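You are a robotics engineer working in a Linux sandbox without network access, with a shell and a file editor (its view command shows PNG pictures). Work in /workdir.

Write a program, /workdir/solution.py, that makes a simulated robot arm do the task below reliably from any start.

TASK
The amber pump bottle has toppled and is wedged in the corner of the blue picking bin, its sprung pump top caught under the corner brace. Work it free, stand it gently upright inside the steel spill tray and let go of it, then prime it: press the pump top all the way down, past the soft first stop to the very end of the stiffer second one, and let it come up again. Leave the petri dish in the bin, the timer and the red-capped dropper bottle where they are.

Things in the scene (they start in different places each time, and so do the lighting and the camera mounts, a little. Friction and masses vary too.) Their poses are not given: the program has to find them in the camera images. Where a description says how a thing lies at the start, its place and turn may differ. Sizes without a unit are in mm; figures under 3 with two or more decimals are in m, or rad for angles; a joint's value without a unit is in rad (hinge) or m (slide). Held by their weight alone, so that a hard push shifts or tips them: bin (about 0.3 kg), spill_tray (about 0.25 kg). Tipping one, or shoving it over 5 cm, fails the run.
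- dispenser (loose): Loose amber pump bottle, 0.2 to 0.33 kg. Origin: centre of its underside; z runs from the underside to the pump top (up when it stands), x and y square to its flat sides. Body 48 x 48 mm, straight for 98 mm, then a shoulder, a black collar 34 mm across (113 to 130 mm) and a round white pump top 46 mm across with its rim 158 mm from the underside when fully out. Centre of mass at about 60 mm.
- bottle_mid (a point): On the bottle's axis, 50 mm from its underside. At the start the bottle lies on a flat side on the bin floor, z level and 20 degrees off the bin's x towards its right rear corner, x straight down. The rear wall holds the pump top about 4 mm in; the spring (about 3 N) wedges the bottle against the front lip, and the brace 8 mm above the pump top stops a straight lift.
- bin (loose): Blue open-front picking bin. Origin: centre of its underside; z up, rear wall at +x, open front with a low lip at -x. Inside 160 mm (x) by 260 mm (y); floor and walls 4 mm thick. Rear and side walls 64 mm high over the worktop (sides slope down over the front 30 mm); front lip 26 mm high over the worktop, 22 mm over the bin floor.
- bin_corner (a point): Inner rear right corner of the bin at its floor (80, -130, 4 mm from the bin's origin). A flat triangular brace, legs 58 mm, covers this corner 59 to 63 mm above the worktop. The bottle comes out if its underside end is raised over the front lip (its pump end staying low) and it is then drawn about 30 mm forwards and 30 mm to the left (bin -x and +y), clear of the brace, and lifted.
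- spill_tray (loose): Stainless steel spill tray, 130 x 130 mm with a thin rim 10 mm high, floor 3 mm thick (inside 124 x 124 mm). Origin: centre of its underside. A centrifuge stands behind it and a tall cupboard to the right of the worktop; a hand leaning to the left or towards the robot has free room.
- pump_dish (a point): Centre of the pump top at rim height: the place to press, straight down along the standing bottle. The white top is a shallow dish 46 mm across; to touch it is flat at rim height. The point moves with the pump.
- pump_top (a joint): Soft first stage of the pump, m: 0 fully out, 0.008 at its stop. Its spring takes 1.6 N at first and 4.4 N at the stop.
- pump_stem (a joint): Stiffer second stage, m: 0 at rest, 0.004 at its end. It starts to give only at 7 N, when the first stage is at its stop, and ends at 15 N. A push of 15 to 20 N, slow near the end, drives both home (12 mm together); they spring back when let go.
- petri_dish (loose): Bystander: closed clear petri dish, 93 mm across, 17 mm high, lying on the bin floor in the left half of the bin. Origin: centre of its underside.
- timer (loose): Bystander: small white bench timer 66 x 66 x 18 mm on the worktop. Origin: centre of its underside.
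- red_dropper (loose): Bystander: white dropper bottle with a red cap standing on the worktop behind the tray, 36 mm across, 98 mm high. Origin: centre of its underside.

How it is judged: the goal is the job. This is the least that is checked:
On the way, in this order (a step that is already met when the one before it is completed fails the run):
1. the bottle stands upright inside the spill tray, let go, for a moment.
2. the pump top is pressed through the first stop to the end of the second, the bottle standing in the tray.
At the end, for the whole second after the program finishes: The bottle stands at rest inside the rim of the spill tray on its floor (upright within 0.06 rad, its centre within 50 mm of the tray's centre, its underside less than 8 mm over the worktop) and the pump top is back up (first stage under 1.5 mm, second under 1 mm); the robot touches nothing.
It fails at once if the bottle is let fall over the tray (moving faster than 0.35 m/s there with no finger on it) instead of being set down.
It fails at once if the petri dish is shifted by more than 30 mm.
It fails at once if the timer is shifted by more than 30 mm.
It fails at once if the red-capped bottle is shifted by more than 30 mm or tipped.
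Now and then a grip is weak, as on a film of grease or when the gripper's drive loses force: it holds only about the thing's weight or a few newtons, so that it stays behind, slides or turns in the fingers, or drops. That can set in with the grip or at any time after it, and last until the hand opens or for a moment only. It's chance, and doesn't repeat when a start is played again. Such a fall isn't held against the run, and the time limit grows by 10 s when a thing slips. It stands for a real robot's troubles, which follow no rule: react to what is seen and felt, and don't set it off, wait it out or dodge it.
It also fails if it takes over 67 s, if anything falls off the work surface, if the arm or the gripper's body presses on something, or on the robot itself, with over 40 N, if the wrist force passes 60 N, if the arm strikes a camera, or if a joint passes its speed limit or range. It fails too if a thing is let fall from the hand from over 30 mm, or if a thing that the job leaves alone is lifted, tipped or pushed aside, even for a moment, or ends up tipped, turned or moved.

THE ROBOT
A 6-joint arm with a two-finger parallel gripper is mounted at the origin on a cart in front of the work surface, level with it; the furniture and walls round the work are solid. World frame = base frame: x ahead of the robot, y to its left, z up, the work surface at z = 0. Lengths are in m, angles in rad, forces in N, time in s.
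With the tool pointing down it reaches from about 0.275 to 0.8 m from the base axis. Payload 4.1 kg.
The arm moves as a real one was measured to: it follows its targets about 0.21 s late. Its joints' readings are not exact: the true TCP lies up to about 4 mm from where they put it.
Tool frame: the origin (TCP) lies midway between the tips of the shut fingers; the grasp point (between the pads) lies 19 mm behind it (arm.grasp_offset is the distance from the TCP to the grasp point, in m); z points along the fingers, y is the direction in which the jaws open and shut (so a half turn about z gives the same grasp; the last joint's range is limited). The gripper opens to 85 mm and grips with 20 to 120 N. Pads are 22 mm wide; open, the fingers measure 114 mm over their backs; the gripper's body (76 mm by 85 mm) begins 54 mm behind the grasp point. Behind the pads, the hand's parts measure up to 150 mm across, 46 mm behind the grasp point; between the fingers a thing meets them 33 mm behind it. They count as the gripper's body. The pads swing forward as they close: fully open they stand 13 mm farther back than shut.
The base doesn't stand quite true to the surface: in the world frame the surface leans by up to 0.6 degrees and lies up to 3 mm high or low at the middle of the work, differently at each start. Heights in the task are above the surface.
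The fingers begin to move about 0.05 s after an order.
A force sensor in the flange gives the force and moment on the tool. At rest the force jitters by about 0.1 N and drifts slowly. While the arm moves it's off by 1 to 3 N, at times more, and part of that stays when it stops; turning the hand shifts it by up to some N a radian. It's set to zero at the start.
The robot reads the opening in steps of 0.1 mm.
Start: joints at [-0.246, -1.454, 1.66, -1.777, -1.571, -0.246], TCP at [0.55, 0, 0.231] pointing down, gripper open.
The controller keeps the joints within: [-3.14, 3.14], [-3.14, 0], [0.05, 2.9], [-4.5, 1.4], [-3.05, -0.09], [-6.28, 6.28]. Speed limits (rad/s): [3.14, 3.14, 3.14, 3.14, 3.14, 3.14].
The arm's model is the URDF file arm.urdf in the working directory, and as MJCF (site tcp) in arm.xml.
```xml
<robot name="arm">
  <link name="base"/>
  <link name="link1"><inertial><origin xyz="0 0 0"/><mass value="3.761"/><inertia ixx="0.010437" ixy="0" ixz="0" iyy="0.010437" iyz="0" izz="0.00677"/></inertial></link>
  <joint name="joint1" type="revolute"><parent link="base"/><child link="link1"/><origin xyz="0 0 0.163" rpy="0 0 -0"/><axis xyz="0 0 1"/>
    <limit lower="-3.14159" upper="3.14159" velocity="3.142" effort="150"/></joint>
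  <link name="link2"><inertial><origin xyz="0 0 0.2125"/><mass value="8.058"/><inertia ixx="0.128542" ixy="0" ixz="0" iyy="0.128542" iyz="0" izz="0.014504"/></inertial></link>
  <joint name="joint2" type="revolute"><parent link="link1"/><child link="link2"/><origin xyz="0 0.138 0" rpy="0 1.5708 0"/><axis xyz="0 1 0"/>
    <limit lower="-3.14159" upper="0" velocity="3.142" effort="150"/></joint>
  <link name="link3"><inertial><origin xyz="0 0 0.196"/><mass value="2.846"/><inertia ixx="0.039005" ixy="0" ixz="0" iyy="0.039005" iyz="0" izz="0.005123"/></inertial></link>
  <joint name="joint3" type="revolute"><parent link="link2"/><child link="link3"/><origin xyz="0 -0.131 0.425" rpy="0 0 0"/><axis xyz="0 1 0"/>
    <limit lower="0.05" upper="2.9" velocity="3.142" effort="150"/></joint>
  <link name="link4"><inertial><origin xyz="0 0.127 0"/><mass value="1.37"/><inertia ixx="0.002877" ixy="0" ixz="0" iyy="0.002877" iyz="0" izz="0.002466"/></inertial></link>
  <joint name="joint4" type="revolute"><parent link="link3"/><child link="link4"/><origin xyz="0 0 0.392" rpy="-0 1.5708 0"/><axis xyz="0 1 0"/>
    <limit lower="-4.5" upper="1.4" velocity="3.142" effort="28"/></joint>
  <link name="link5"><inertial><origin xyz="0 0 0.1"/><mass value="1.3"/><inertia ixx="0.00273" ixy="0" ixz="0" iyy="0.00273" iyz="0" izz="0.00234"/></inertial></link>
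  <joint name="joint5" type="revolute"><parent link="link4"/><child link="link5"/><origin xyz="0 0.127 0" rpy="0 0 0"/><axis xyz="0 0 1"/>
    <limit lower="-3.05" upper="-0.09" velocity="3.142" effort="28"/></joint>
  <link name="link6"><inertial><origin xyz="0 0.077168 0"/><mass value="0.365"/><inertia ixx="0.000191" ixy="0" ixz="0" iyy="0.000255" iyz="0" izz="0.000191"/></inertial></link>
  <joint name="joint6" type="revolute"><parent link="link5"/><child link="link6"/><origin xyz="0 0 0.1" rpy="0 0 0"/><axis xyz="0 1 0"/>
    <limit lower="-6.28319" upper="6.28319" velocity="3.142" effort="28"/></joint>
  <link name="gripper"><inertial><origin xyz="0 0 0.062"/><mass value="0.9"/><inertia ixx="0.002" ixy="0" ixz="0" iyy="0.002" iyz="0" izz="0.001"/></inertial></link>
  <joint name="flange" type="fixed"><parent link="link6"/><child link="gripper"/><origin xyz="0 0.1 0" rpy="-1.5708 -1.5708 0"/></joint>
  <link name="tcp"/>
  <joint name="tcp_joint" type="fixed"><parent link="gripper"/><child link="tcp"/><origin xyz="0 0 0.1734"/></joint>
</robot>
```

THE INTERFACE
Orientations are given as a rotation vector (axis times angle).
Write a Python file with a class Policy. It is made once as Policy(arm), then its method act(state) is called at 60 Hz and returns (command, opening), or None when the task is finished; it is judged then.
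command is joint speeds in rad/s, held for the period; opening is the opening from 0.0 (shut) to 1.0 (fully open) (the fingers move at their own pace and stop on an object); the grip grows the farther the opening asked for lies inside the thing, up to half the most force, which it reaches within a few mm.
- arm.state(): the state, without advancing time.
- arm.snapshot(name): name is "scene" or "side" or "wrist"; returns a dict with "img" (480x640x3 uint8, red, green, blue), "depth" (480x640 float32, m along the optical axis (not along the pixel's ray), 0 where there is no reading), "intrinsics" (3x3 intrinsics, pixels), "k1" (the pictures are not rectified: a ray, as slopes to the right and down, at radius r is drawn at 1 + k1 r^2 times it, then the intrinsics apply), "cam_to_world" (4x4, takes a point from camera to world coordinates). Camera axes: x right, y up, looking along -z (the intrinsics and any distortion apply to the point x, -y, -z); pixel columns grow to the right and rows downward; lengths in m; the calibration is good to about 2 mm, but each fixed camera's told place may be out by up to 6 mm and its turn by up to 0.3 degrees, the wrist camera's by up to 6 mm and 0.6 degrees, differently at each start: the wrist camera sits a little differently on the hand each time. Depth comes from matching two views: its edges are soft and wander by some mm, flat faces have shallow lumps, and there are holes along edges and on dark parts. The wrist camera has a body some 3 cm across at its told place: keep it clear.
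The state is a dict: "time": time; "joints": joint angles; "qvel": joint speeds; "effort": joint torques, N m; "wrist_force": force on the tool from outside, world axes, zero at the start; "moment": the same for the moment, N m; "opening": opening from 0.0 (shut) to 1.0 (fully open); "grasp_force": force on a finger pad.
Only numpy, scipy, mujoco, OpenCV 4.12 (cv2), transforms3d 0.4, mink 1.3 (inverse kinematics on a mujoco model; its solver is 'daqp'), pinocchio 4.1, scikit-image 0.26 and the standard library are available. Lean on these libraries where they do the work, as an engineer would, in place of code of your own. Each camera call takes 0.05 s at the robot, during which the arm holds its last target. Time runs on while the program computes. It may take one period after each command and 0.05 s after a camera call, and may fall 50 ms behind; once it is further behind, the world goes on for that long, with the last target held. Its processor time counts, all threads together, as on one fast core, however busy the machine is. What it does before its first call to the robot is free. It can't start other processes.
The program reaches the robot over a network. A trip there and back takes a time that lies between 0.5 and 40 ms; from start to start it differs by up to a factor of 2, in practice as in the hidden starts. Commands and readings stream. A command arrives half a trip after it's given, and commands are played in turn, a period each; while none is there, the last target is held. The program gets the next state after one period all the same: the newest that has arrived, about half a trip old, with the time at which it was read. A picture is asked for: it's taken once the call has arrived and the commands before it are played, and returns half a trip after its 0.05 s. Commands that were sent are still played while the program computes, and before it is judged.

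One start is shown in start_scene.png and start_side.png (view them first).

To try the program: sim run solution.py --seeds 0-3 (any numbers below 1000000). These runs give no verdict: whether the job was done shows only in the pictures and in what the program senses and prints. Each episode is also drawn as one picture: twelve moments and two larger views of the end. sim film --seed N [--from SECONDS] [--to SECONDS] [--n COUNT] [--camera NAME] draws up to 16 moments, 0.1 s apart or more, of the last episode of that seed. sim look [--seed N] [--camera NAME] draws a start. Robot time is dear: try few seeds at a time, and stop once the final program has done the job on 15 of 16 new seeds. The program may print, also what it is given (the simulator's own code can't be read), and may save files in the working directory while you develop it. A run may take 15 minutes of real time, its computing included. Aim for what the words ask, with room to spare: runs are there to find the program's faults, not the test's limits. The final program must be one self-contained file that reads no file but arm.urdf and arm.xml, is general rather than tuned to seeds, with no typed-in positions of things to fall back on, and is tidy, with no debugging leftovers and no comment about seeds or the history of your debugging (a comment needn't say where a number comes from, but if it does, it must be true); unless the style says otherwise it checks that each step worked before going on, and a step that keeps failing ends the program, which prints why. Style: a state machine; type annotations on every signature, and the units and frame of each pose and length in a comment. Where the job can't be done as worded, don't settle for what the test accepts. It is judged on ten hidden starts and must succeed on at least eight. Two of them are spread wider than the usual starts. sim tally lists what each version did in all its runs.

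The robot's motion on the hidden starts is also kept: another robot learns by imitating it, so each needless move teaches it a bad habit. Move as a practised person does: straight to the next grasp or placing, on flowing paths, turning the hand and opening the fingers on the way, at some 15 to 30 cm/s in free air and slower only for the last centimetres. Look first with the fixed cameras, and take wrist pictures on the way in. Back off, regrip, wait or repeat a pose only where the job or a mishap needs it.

View /workdir/start_scene.png

View /workdir/start_side.png

```bash
cd /workdir; ls -la; cat arm.xml; sim --help; nproc; python -V
```

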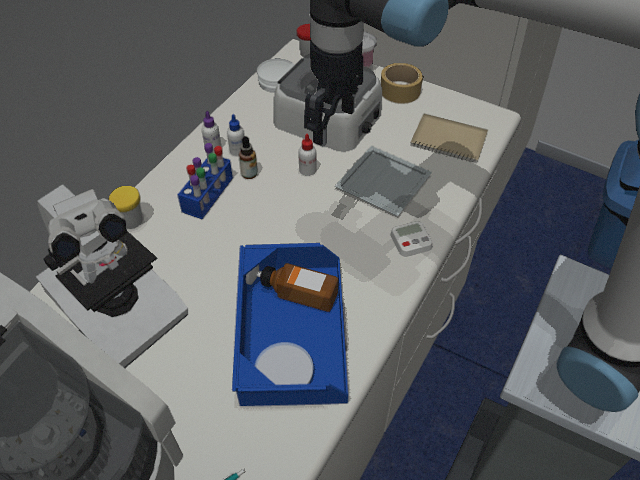

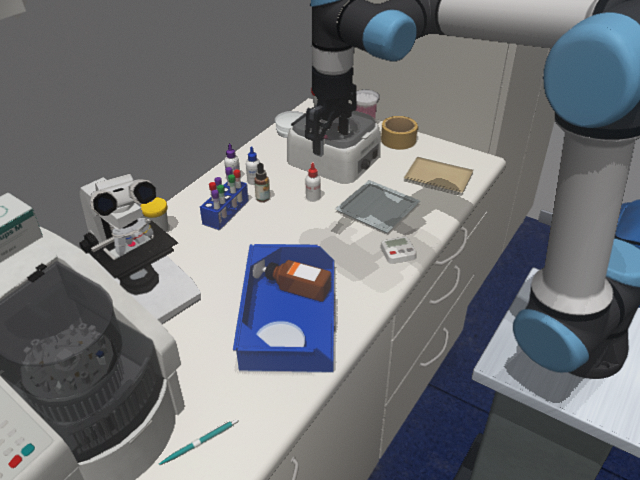

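```text
total 976
drwxr-xr-x  3 agent agent   4096 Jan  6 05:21 .
drwxr-xr-x 23 root  root    4096 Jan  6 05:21 ..
-rw-r--r--  1 agent agent   2853 Jan  1  1970 arm.urdf
-rw-r--r--  1 agent agent   1908 Jan  1  1970 arm.xml
drwxr-xr-x  2 agent agent   4096 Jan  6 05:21 pics
-rw-r--r--  1 agent agent 515119 Jan  1  1970 start_scene.png
-rw-r--r--  1 agent agent 459937 Jan  1  1970 start_side.png
<mujoco model="arm">
  <compiler angle="radian" eulerseq="XYZ"/>
  <worldbody>
    <body name="link1" pos="0 0 0.163" euler="0 0 -0">
      <joint name="joint1" axis="0 0 1" range="-3.14159 3.14159" armature="2.92"/>
      <inertial pos="0 0 0" mass="3.761" fullinertia="0.010437 0.010437 0.00677 0 0 0"/>
      <body name="link2" pos="0 0.138 0" euler="0 1.5708 0">
        <joint name="joint2" axis="0 1 0" range="-3.14159 0" armature="2.92"/>
        <inertial pos="0 0 0.2125" mass="8.058" fullinertia="0.128542 0.128542 0.014504 0 0 0"/>
        <body name="link3" pos="0 -0.131 0.425" euler="0 0 0">
          <joint name="joint3" axis="0 1 0" range="0.05 2.9" armature="2.59"/>
          <inertial pos="0 0 0.196" mass="2.846" fullinertia="0.039005 0.039005 0.005123 0 0 0"/>
          <body name="link4" pos="0 0 0.392" euler="-0 1.5708 0">
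            <joint name="joint4" axis="0 1 0" range="-4.5 1.4" armature="0.302"/>
            <inertial pos="0 0.127 0" mass="1.37" fullinertia="0.002877 0.002877 0.002466 0 0 0"/>
            <body name="link5" pos="0 0.127 0" euler="0 0 0">
              <joint name="joint5" axis="0 0 1" range="-3.05 -0.09" armature="0.297"/>
              <inertial pos="0 0 0.1" mass="1.3" fullinertia="0.00273 0.00273 0.00234 0 0 0"/>
              <body name="link6" pos="0 0 0.1" euler="0 0 0">
                <joint name="joint6" axis="0 1 0" range="-6.28319 6.28319" armature="0.292"/>
                <inertial pos="0 0.077168 0" mass="0.365" fullinertia="0.000191 0.000255 0.000191 0 0 0"/>
                <body name="gripper" pos="0 0.1 0" euler="-1.5708 -1.5708 0">
                  <inertial pos="0 0 0.062" mass="0.9" diaginertia="0.002 0.002 0.001"/>
                  <site name="tcp" pos="0 0 0.1734"/>
                </body>
              </body>
            </body>
          </body>
        </body>
      </body>
    </body>
  </worldbody>
</mujoco>usage: sim [-h] {run,look,film,tally} ...

positional arguments:
  {run,look,film,tally}

options:
  -h, --help            show this help message and exit
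4
Python 3.13.15
```

```bash
cd /workdir; for c in run look film tally; do sim $c --help; done; ls pics; sim tally
```

```text
usage: sim run [-h] [--seeds SEEDS] [--film] program

positional arguments:
  program

options:
  -h, --help     show this help message and exit
  --seeds SEEDS
  --film
usage: sim look [-h] [--seed SEED] [--camera CAMERA]

options:
  -h, --help       show this help message and exit
  --seed SEED
  --camera CAMERA
usage: sim film [-h] [--seed SEED] [--from START] [--to STOP] [--n N]
                [--camera CAMERA]

options:
  -h, --help       show this help message and exit
  --seed SEED
  --from START
  --to STOP
  --n N
  --camera CAMERA
usage: sim tally [-h] [program]

positional arguments:
  program

options:
  -h, --help  show this help message and exit
no runs yet
```

```bash
cd /workdir; mkdir -p dev data; cat > dev/grab.py <<'E'
import numpy as np, pickle, time, os
class Policy:
    def __init__(s, arm):
        s.arm=arm
    def act(s, st):
        d={n:s.arm.snapshot(n) for n in ("scene","side","wrist")}
        d['state']=st
        print(st, s.arm.grasp_offset, [a for a in dir(s.arm) if not a.startswith('_')])
        for n in ("scene","side","wrist"): print(n, d[n]['intrinsics'], d[n]['k1'], d[n]['cam_to_world'], d[n].keys())
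        k=len(os.listdir('/workdir/data'))
        pickle.dump(d,open(f'/workdir/data/start_{k}.pkl','wb'))
        return None
E
sim run dev/grab.py --seeds 0-1; ls data pics; sim look --seed 1 --camera wrist
```

```text
seed 0: ran (1.52 s)
  peaks (forces smoothed over 0.04 s; joint_speed as a share of its limit): {'wrist_N': 0.01, 'joint_speed': 0.0}
  printed:
    {'time': 0.0, 'joints': array([-0.246108, -1.4535  ,  1.660008, -1.777296, -1.5708  , -0.246108]), 'qvel': array([ 0.0008567 , -0.00038954, -0.00121671, -0.00093945, -0.00124636,
           -0.00016977]), 'effort': array([-1.68600424e-01, -2.78850720e+01, -2.27150200e+01, -2.53413781e+00,
           -6.78947874e-03,  3.50255828e-03]), 'wrist_force': array([0., 0., 0.]), 'moment': array([-2.96223688e-05, -4.16796192e-04,  2.52124351e-04]), 'grasp_force': 0.0, 'opening': 0.9998360655737705} 0.0187 ['Unreachable', 'grasp_offset', 'snapshot', 'state']
    scene [[639.1352284    0.         311.52999869]
     [  0.         639.1352284  237.54607359]
     [  0.           0.           1.        ]] -0.19039278822256042 [[-0.86414493  0.37410913 -0.33659455  0.1744698 ]
     [-0.5028817  -0.66728228  0.54940364  0.66234396]
     [-0.01906666  0.64403161  0.76476123  0.88773581]
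     [ 0.          0.          0.          1.        ]] dict_keys(['img', 'depth', 'intrinsics', 'k1', 'cam_to_world'])
    side [[640.31903558   0.         311.25113346]
     [  0.         640.31903558 235.37275448]
     [  0.           0.           1.        ]] -0.04774657452084977 [[-0.83556202  0.3387653  -0.43252072 -0.01868995]
     [-0.54919709 -0.53622202  0.64097465  0.91382312]
     [-0.01478716  0.7731132   0.63409567  0.8944887 ]
     [ 0.          0.          0.          1.        ]] dict_keys(['img', 'depth', 'intrinsics', 'k1', 'cam_to_world'])
    wrist [[417.96609771   0.         319.08787031]
     [  0.         417.96609771 245.44995937]
     [  0.           0.           1.        ]] -0.056844923761693374 [[ 3.43966845e-04  9.55953627e-01  2.93517537e-01  6.24753927e-01]
     [-9.99999815e-01  1.81287848e-04  5.81443981e-04 -1.31652628e-02]
     [ 5.02622319e-04 -2.93517683e-01  9.55953512e-01  3.73069258e-01]
     [ 0.00000000e+00  0.00000000e+00  0.00000000e+00  1.00000000e+00]] dict_keys(['img', 'depth', 'intrinsics', 'k1', 'cam_to_world'])
seed 1: ran (1.55 s)
  peaks (forces smoothed over 0.04 s; joint_speed as a share of its limit): {'wrist_N': 0.02, 'joint_speed': 0.0}
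  printed:
    {'time': 0.0, 'joints': array([-0.246096, -1.4535  ,  1.659996, -1.777308, -1.5708  , -0.246096]), 'qvel': array([-5.32748683e-04, -4.88625304e-06, -9.91050060e-04, -1.13183043e-04,
            1.97201457e-03,  1.59140025e-03]), 'effort': array([-4.91213029e-02, -2.76469231e+01, -2.27473760e+01, -2.54318596e+00,
            1.57250739e-02,  8.09980119e-03]), 'wrist_force': array([0., 0., 0.]), 'moment': array([0.0048309 , 0.00322042, 0.00182034]), 'grasp_force': 0.0, 'opening': 0.9998360655737705} 0.0187 ['Unreachable', 'grasp_offset', 'snapshot', 'state']
    scene [[639.1352284    0.         311.52999869]
     [  0.         639.1352284  237.54607359]
     [  0.           0.           1.        ]] -0.19039278822256042 [[-0.83347143  0.42428556 -0.35398748  0.19782144]
     [-0.55255331 -0.63626703  0.53837636  0.6861456 ]
     [ 0.00319475  0.64431827  0.76475078  0.88699069]
     [ 0.          0.          0.          1.        ]] dict_keys(['img', 'depth', 'intrinsics', 'k1', 'cam_to_world'])
    side [[640.31903558   0.         311.25113346]
     [  0.         640.31903558 235.37275448]
     [  0.           0.           1.        ]] -0.04774657452084977 [[-0.84565284  0.34681342 -0.40569906  0.0062961 ]
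     [-0.53373029 -0.54692576  0.64498387  0.92428022]
     [ 0.00180179  0.76196631  0.64761415  0.91430043]
     [ 0.          0.          0.          1.        ]] dict_keys(['img', 'depth', 'intrinsics', 'k1', 'cam_to_world'])
    wrist [[417.96609771   0.         319.08787031]
     [  0.         417.96609771 245.44995937]
     [  0.           0.           1.        ]] -0.056844923761693374 [[ 3.43881563e-04  9.55953589e-01  2.93517662e-01  6.24754199e-01]
     [-9.99999815e-01  1.81175848e-04  5.81517981e-04 -1.31602216e-02]
     [ 5.02725890e-04 -2.93517807e-01  9.55953474e-01  3.73064275e-01]
     [ 0.00000000e+00  0.00000000e+00  0.00000000e+00  1.00000000e+00]] dict_keys(['img', 'depth', 'intrinsics', 'k1', 'cam_to_world'])
2 run
data:
start_0.pkl
start_1.pkl

pics:
picture: /workdir/pics/look_1.png
```

```bash
cd /workdir; cat > dev/common.py <<'E'
import numpy as np, pickle, cv2
def cloud(s):
    K=s['intrinsics'];k1=s['k1']
    v,u=np.mgrid[0:480,0:640].astype(float)
    xd=(u-K[0,2])/K[0,0];yd=(v-K[1,2])/K[1,1]
    x,y=xd.copy(),yd.copy()
    for _ in range(10):
        f=1+k1*(x*x+y*y);x=xd/f;y=yd/f
    d=s['depth']
    P=np.stack([x*d,-y*d,-d],-1)
    T=s['cam_to_world']
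    return P@T[:3,:3].T+T[:3,3], d>0
def ortho(s,x0=0.25,x1=0.85,y0=-0.4,y1=0.45,res=0.001,zmax=0.17):
    P,ok=cloud(s);ok&=(P[...,2]<zmax)&(P[...,2]>-0.02)
    p=P[ok];c=s['img'][ok];o=np.argsort(p[:,2]);p=p[o];c=c[o]
    H=int((x1-x0)/res);W=int((y1-y0)/res)
    r=((x1-p[:,0])/res).astype(int);q=((y1-p[:,1])/res).astype(int)
    im=np.zeros((H,W,3),np.uint8);z=np.zeros((H,W),np.uint8)
    for dr in (0,1):
      for dq in (0,1):
        m=(r+dr>=0)&(r+dr<H)&(q+dq>=0)&(q+dq<W)
        im[r[m]+dr,q[m]+dq]=c[m];z[r[m]+dr,q[m]+dq]=np.clip((p[m,2]+0.01)/0.08*255,1,255)
    zc=cv2.applyColorMap(z,cv2.COLORMAP_TURBO);zc[z==0]=0
    return im[...,::-1],zc
E
cat > dev/v1.py <<'E'
from common import *
d=pickle.load(open('data/start_0.pkl','rb'))
rows=[np.hstack(ortho(d[n])) for n in ('scene','side')]
cv2.imwrite('pics/o.png',np.vstack(rows))
d1=pickle.load(open('data/start_1.pkl','rb'))
cv2.imwrite('pics/w.png',np.vstack([np.hstack([x['wrist']['img'][...,::-1],x['scene']['img'][...,::-1]]) for x in (d,d1)]))
E
python dev/v1.py
```

View /workdir/pics/o.png

View /workdir/pics/w.png

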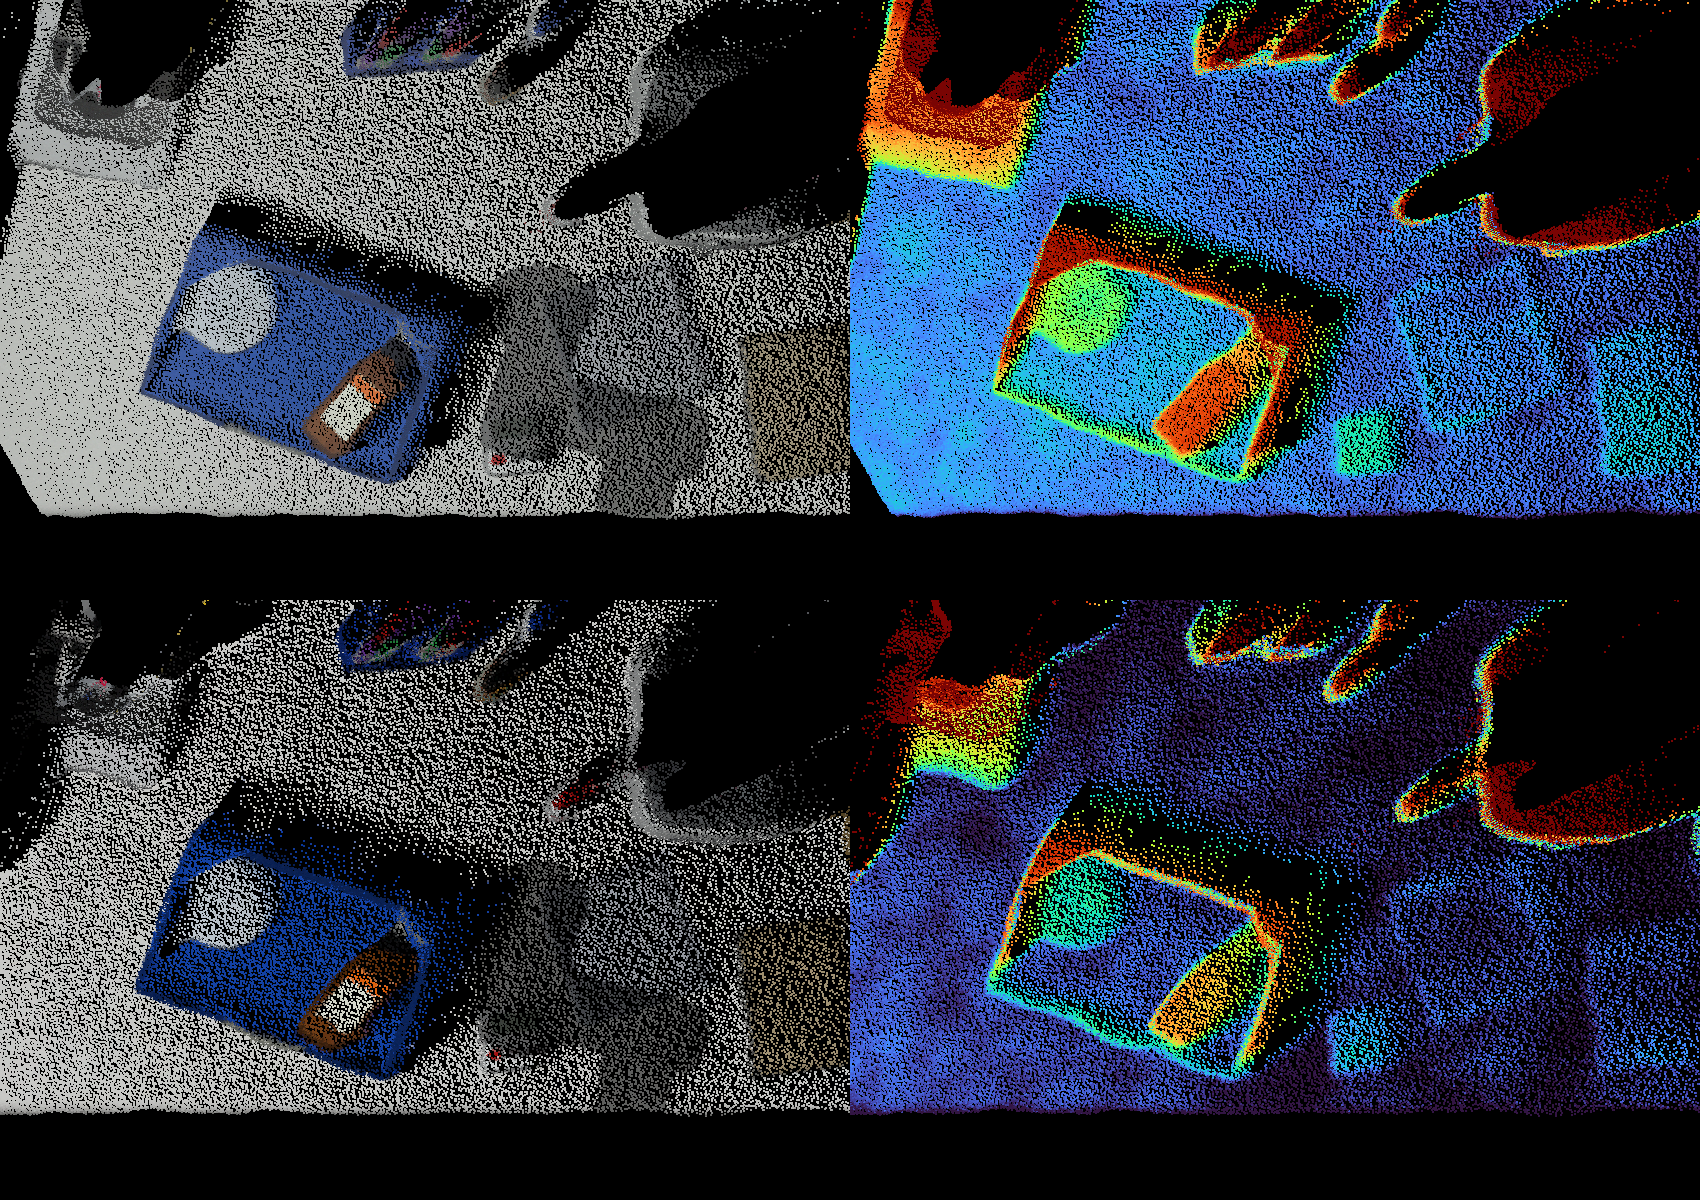

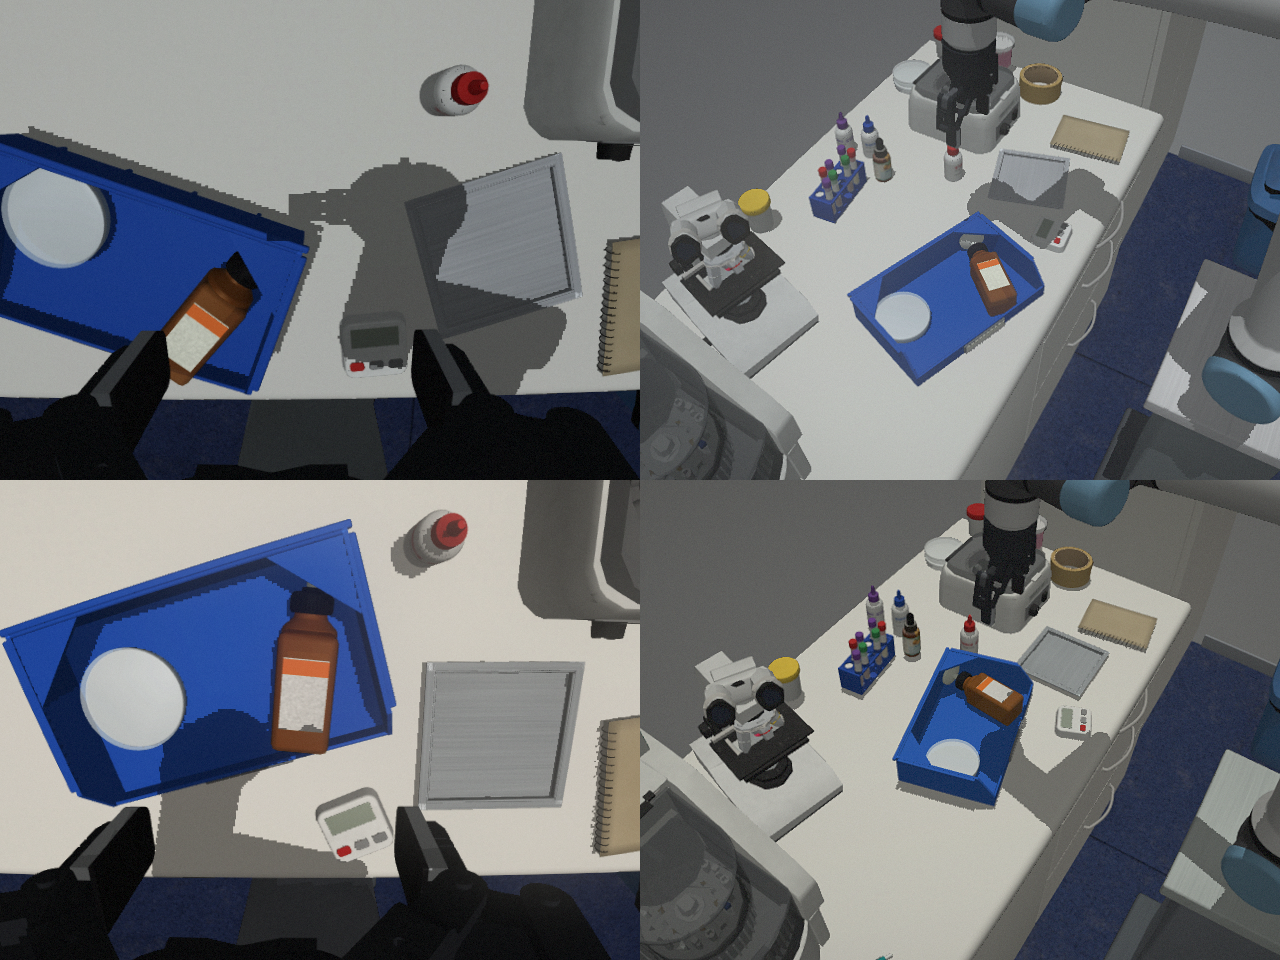

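```bash
cd /workdir; cat > dev/v2.py <<'E'
from common import *
rows=[np.hstack(ortho(pickle.load(open(f'data/start_{k}.pkl','rb'))['wrist'])) for k in (0,1)]
cv2.imwrite('pics/o.png',np.vstack(rows))
E
python dev/v2.py; for s in 2 3 4 5 6 7 8 9 10 11 12 13 14 15 16 17; do sim look --seed $s --camera wrist >/dev/null; done; python -c "
import cv2,numpy as np
im=[cv2.resize(cv2.imread(f'pics/look_{s}.png'),(480,360),interpolation=cv2.INTER_AREA) for s in range(2,18)]
cv2.imwrite('pics/m.png',np.vstack([np.hstack(im[i*4:i*4+4]) for i in range(4)]))"
```

View /workdir/pics/o.png

View /workdir/pics/m.png

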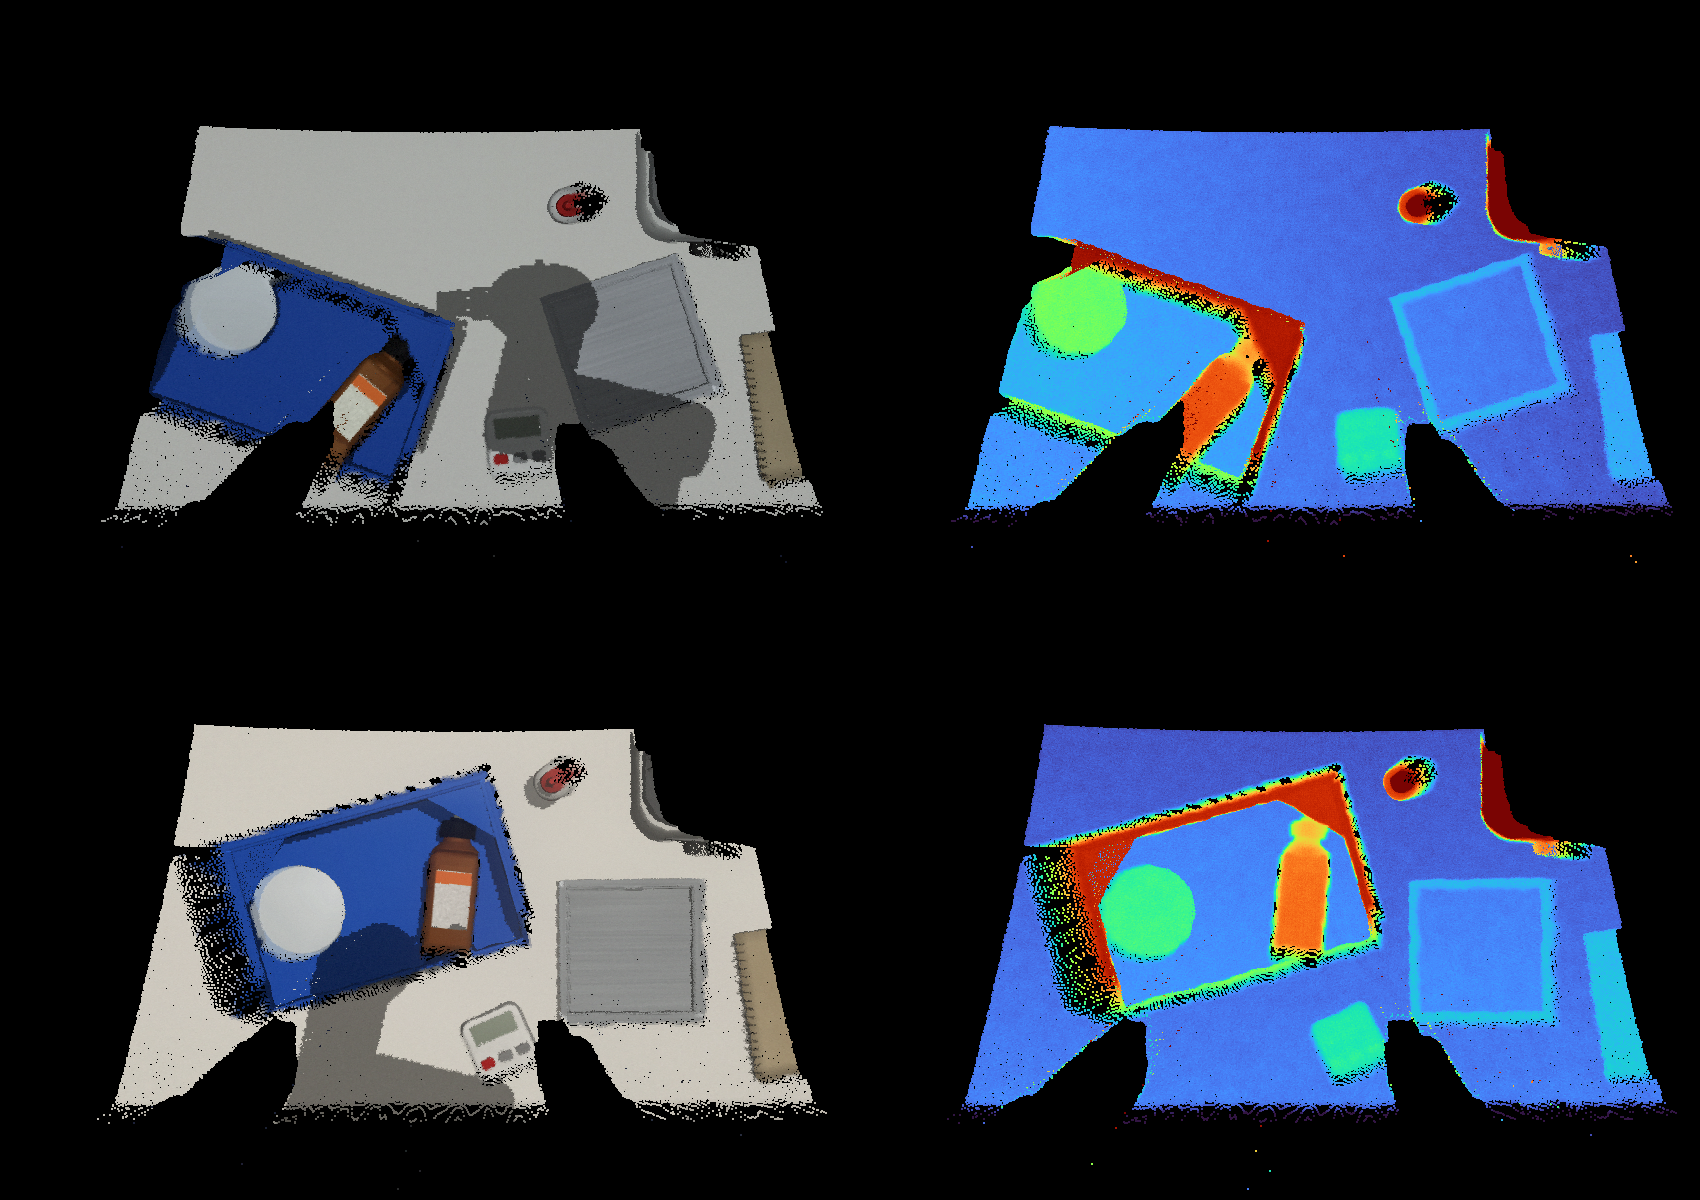

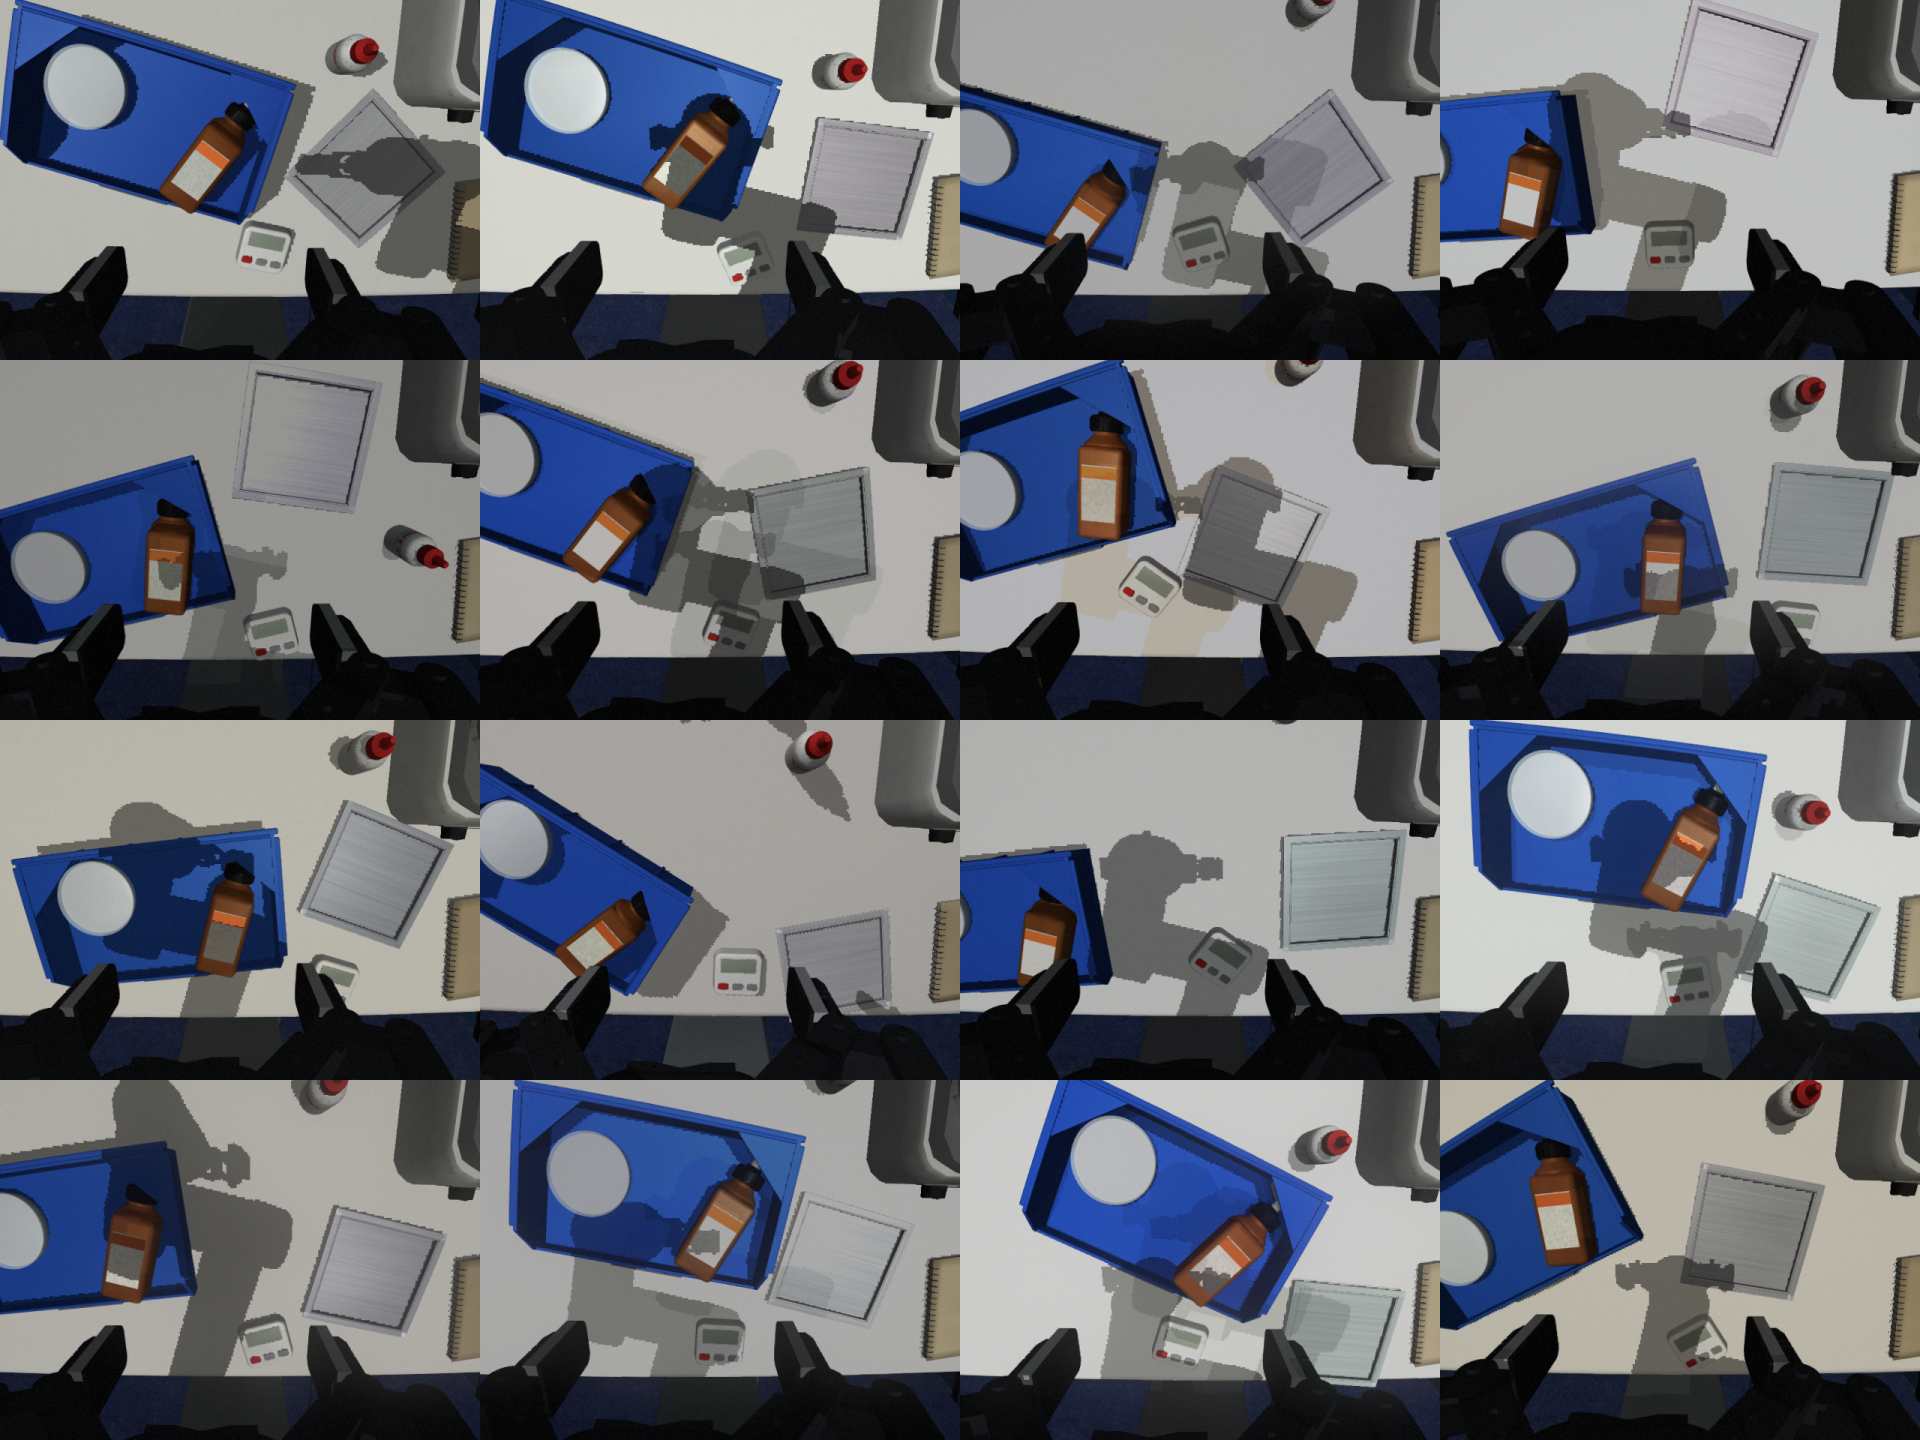

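```bash
cd /workdir; cat > dev/v3.py <<'E'
from common import *
import mujoco,time,mink
m=mujoco.MjModel.from_xml_path('arm.xml');D=mujoco.MjData(m)
rows=[]
for k in (0,1):
    d=pickle.load(open(f'data/start_{k}.pkl','rb'));s=d['wrist']
    D.qpos[:]=d['state']['joints'];mujoco.mj_forward(m,D)
    T=np.eye(4);T[:3,:3]=D.site_xmat[0].reshape(3,3);T[:3,3]=D.site_xpos[0]
    C=np.linalg.inv(T)@s['cam_to_world'];print(T.round(3),C.round(4))
    im=np.clip((s['img'][...,::-1]/255.)**0.5*255,0,255).astype(np.uint8)
    z=cv2.applyColorMap(np.clip((s['depth']-0.05)/0.2*255,0,255).astype(np.uint8),cv2.COLORMAP_TURBO);z[s['depth']==0]=0
    print(s['depth'][s['depth']>0].min())
    f=2.5
    im=cv2.resize(im[290:],None,fx=f,fy=f,interpolation=cv2.INTER_CUBIC)
    for sy in (-1,1):
      for x in (-.011,.011):
        for zz in (-.0132,-.0507):
          for y in (.0425,.0505):
            p=np.linalg.inv(C)@[x,sy*y,zz,1];u=np.array([p[0],-p[1]])/-p[2];u*=1+s['k1']*u@u
            u=s['intrinsics']@[*u,1];cv2.circle(im,(int((u[0]+.5)*f),int((u[1]+.5-290)*f)),2,(0,255,0),-1)
    rows+=[im,cv2.resize(z[290:],None,fx=f,fy=f)] if k==0 else [im]
cv2.imwrite('pics/o.png',np.vstack(rows))
c=mink.Configuration(m);c.update(d['state']['joints']);t=mink.FrameTask('tcp','site',1,1)
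t.set_target(mink.SE3.from_matrix(T));t0=time.time()
for i in range(200):
    v=mink.solve_ik(c,[t],1,'daqp',damping=1e-6,limits=[]);c.integrate_inplace(v,1)
print((time.time()-t0)/200, mujoco.__version__)
E
python dev/v3.py
```

View /workdir/pics/o.png

```text
[[ 1.     0.    -0.     0.55 ]
 [ 0.    -1.    -0.     0.   ]
 [-0.     0.    -1.     0.231]
 [ 0.     0.     0.     1.   ]] [[ 3.000e-04  9.560e-01  2.935e-01  7.480e-02]
 [ 1.000e+00 -2.000e-04 -6.000e-04  1.320e-02]
 [-5.000e-04  2.935e-01 -9.560e-01 -1.418e-01]
 [ 0.000e+00  0.000e+00  0.000e+00  1.000e+00]]
0.07090001
[[ 1.     0.     0.     0.55 ]
 [ 0.    -1.    -0.     0.   ]
 [ 0.     0.    -1.     0.231]
 [ 0.     0.     0.     1.   ]] [[ 3.000e-04  9.560e-01  2.935e-01  7.480e-02]
 [ 1.000e+00 -2.000e-04 -6.000e-04  1.320e-02]
 [-5.000e-04  2.935e-01 -9.560e-01 -1.418e-01]
 [ 0.000e+00  0.000e+00  0.000e+00  1.000e+00]]
0.06927984
4.1390657424926755e-05 3.10.0
```

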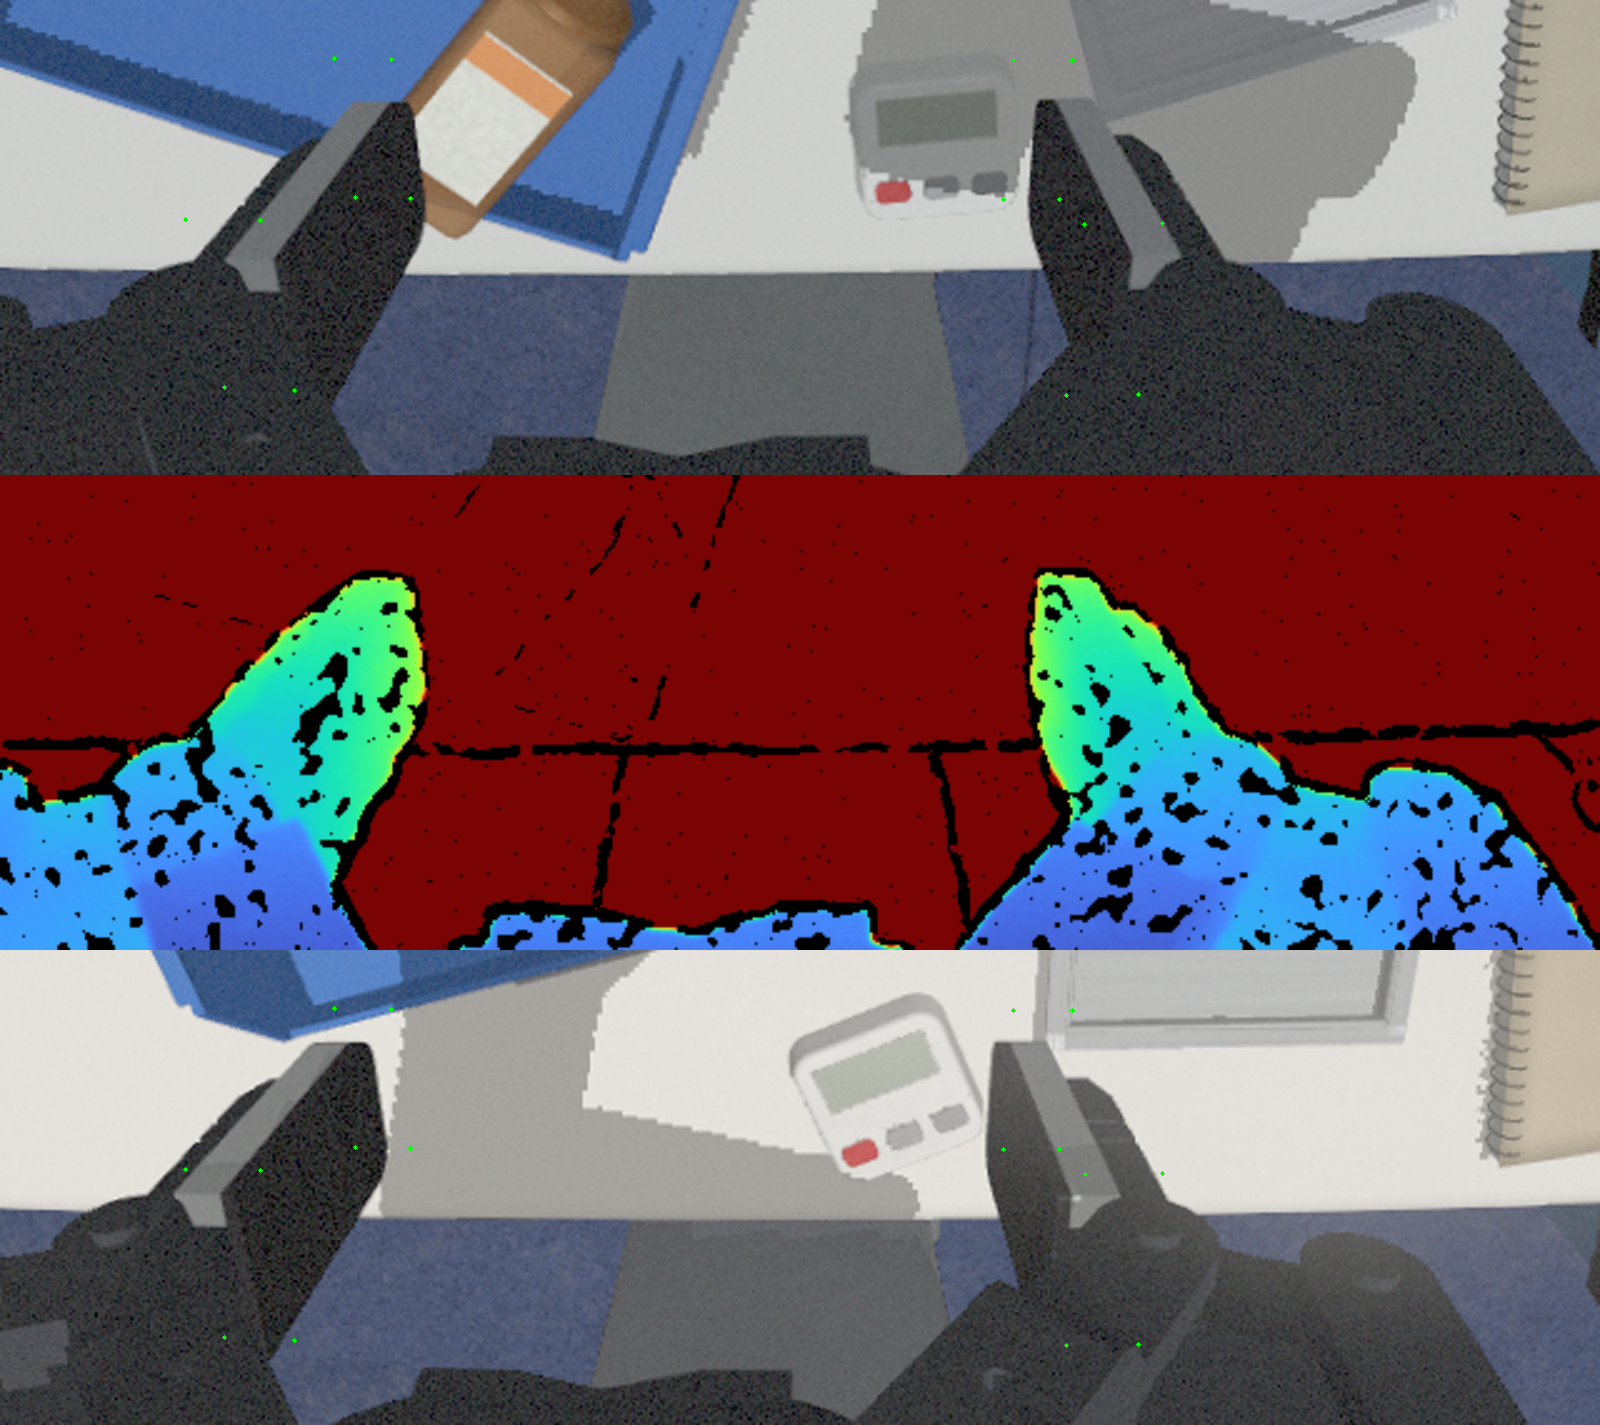

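```bash
cd /workdir; python -c "import matplotlib; print(matplotlib.__version__)"; cat > dev/v4.py <<'E'
from common import *
import mujoco
m=mujoco.MjModel.from_xml_path('arm.xml');D=mujoco.MjData(m)
S=7
im=np.zeros((700,1800,3),np.uint8)
for g in range(-100,101,10):
    cv2.line(im,(600+g*S,0),(600+g*S,700),(70,70,70) if g else (200,200,200));cv2.line(im,(1500+g*S,0),(1500+g*S,700),(70,70,70) if g else (200,200,200)) if abs(g)<45 else 0
    cv2.line(im,(0,-g*S),(1800,-g*S),(70,70,70))
for k in (0,1):
    d=pickle.load(open(f'data/start_{k}.pkl','rb'));s=d['wrist']
    D.qpos[:]=d['state']['joints'];mujoco.mj_forward(m,D)
    P,ok=cloud(s);ok&=s['depth']<0.2
    ok=cv2.erode(ok.astype(np.uint8),np.ones((5,5)))>0
    p=(P[ok]-D.site_xpos[0])@D.site_xmat[0].reshape(3,3)*1000
    for u in (600+p[:,1]*S,1500+p[:,0]*S):
        u=u.astype(int);v=(-p[:,2]*S).astype(int);g=(u>=0)&(u<1800)&(v>=0)&(v<700);im[v[g],u[g],1+k]=255
cv2.imwrite('pics/o.png',im)
E
python dev/v4.py
```

View /workdir/pics/o.png

```text
Traceback (most recent call last):
  File "<string>", line 1, in <module>
    import matplotlib; print(matplotlib.__version__)
    ^^^^^^^^^^^^^^^^^
ModuleNotFoundError: No module named 'matplotlib'
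```

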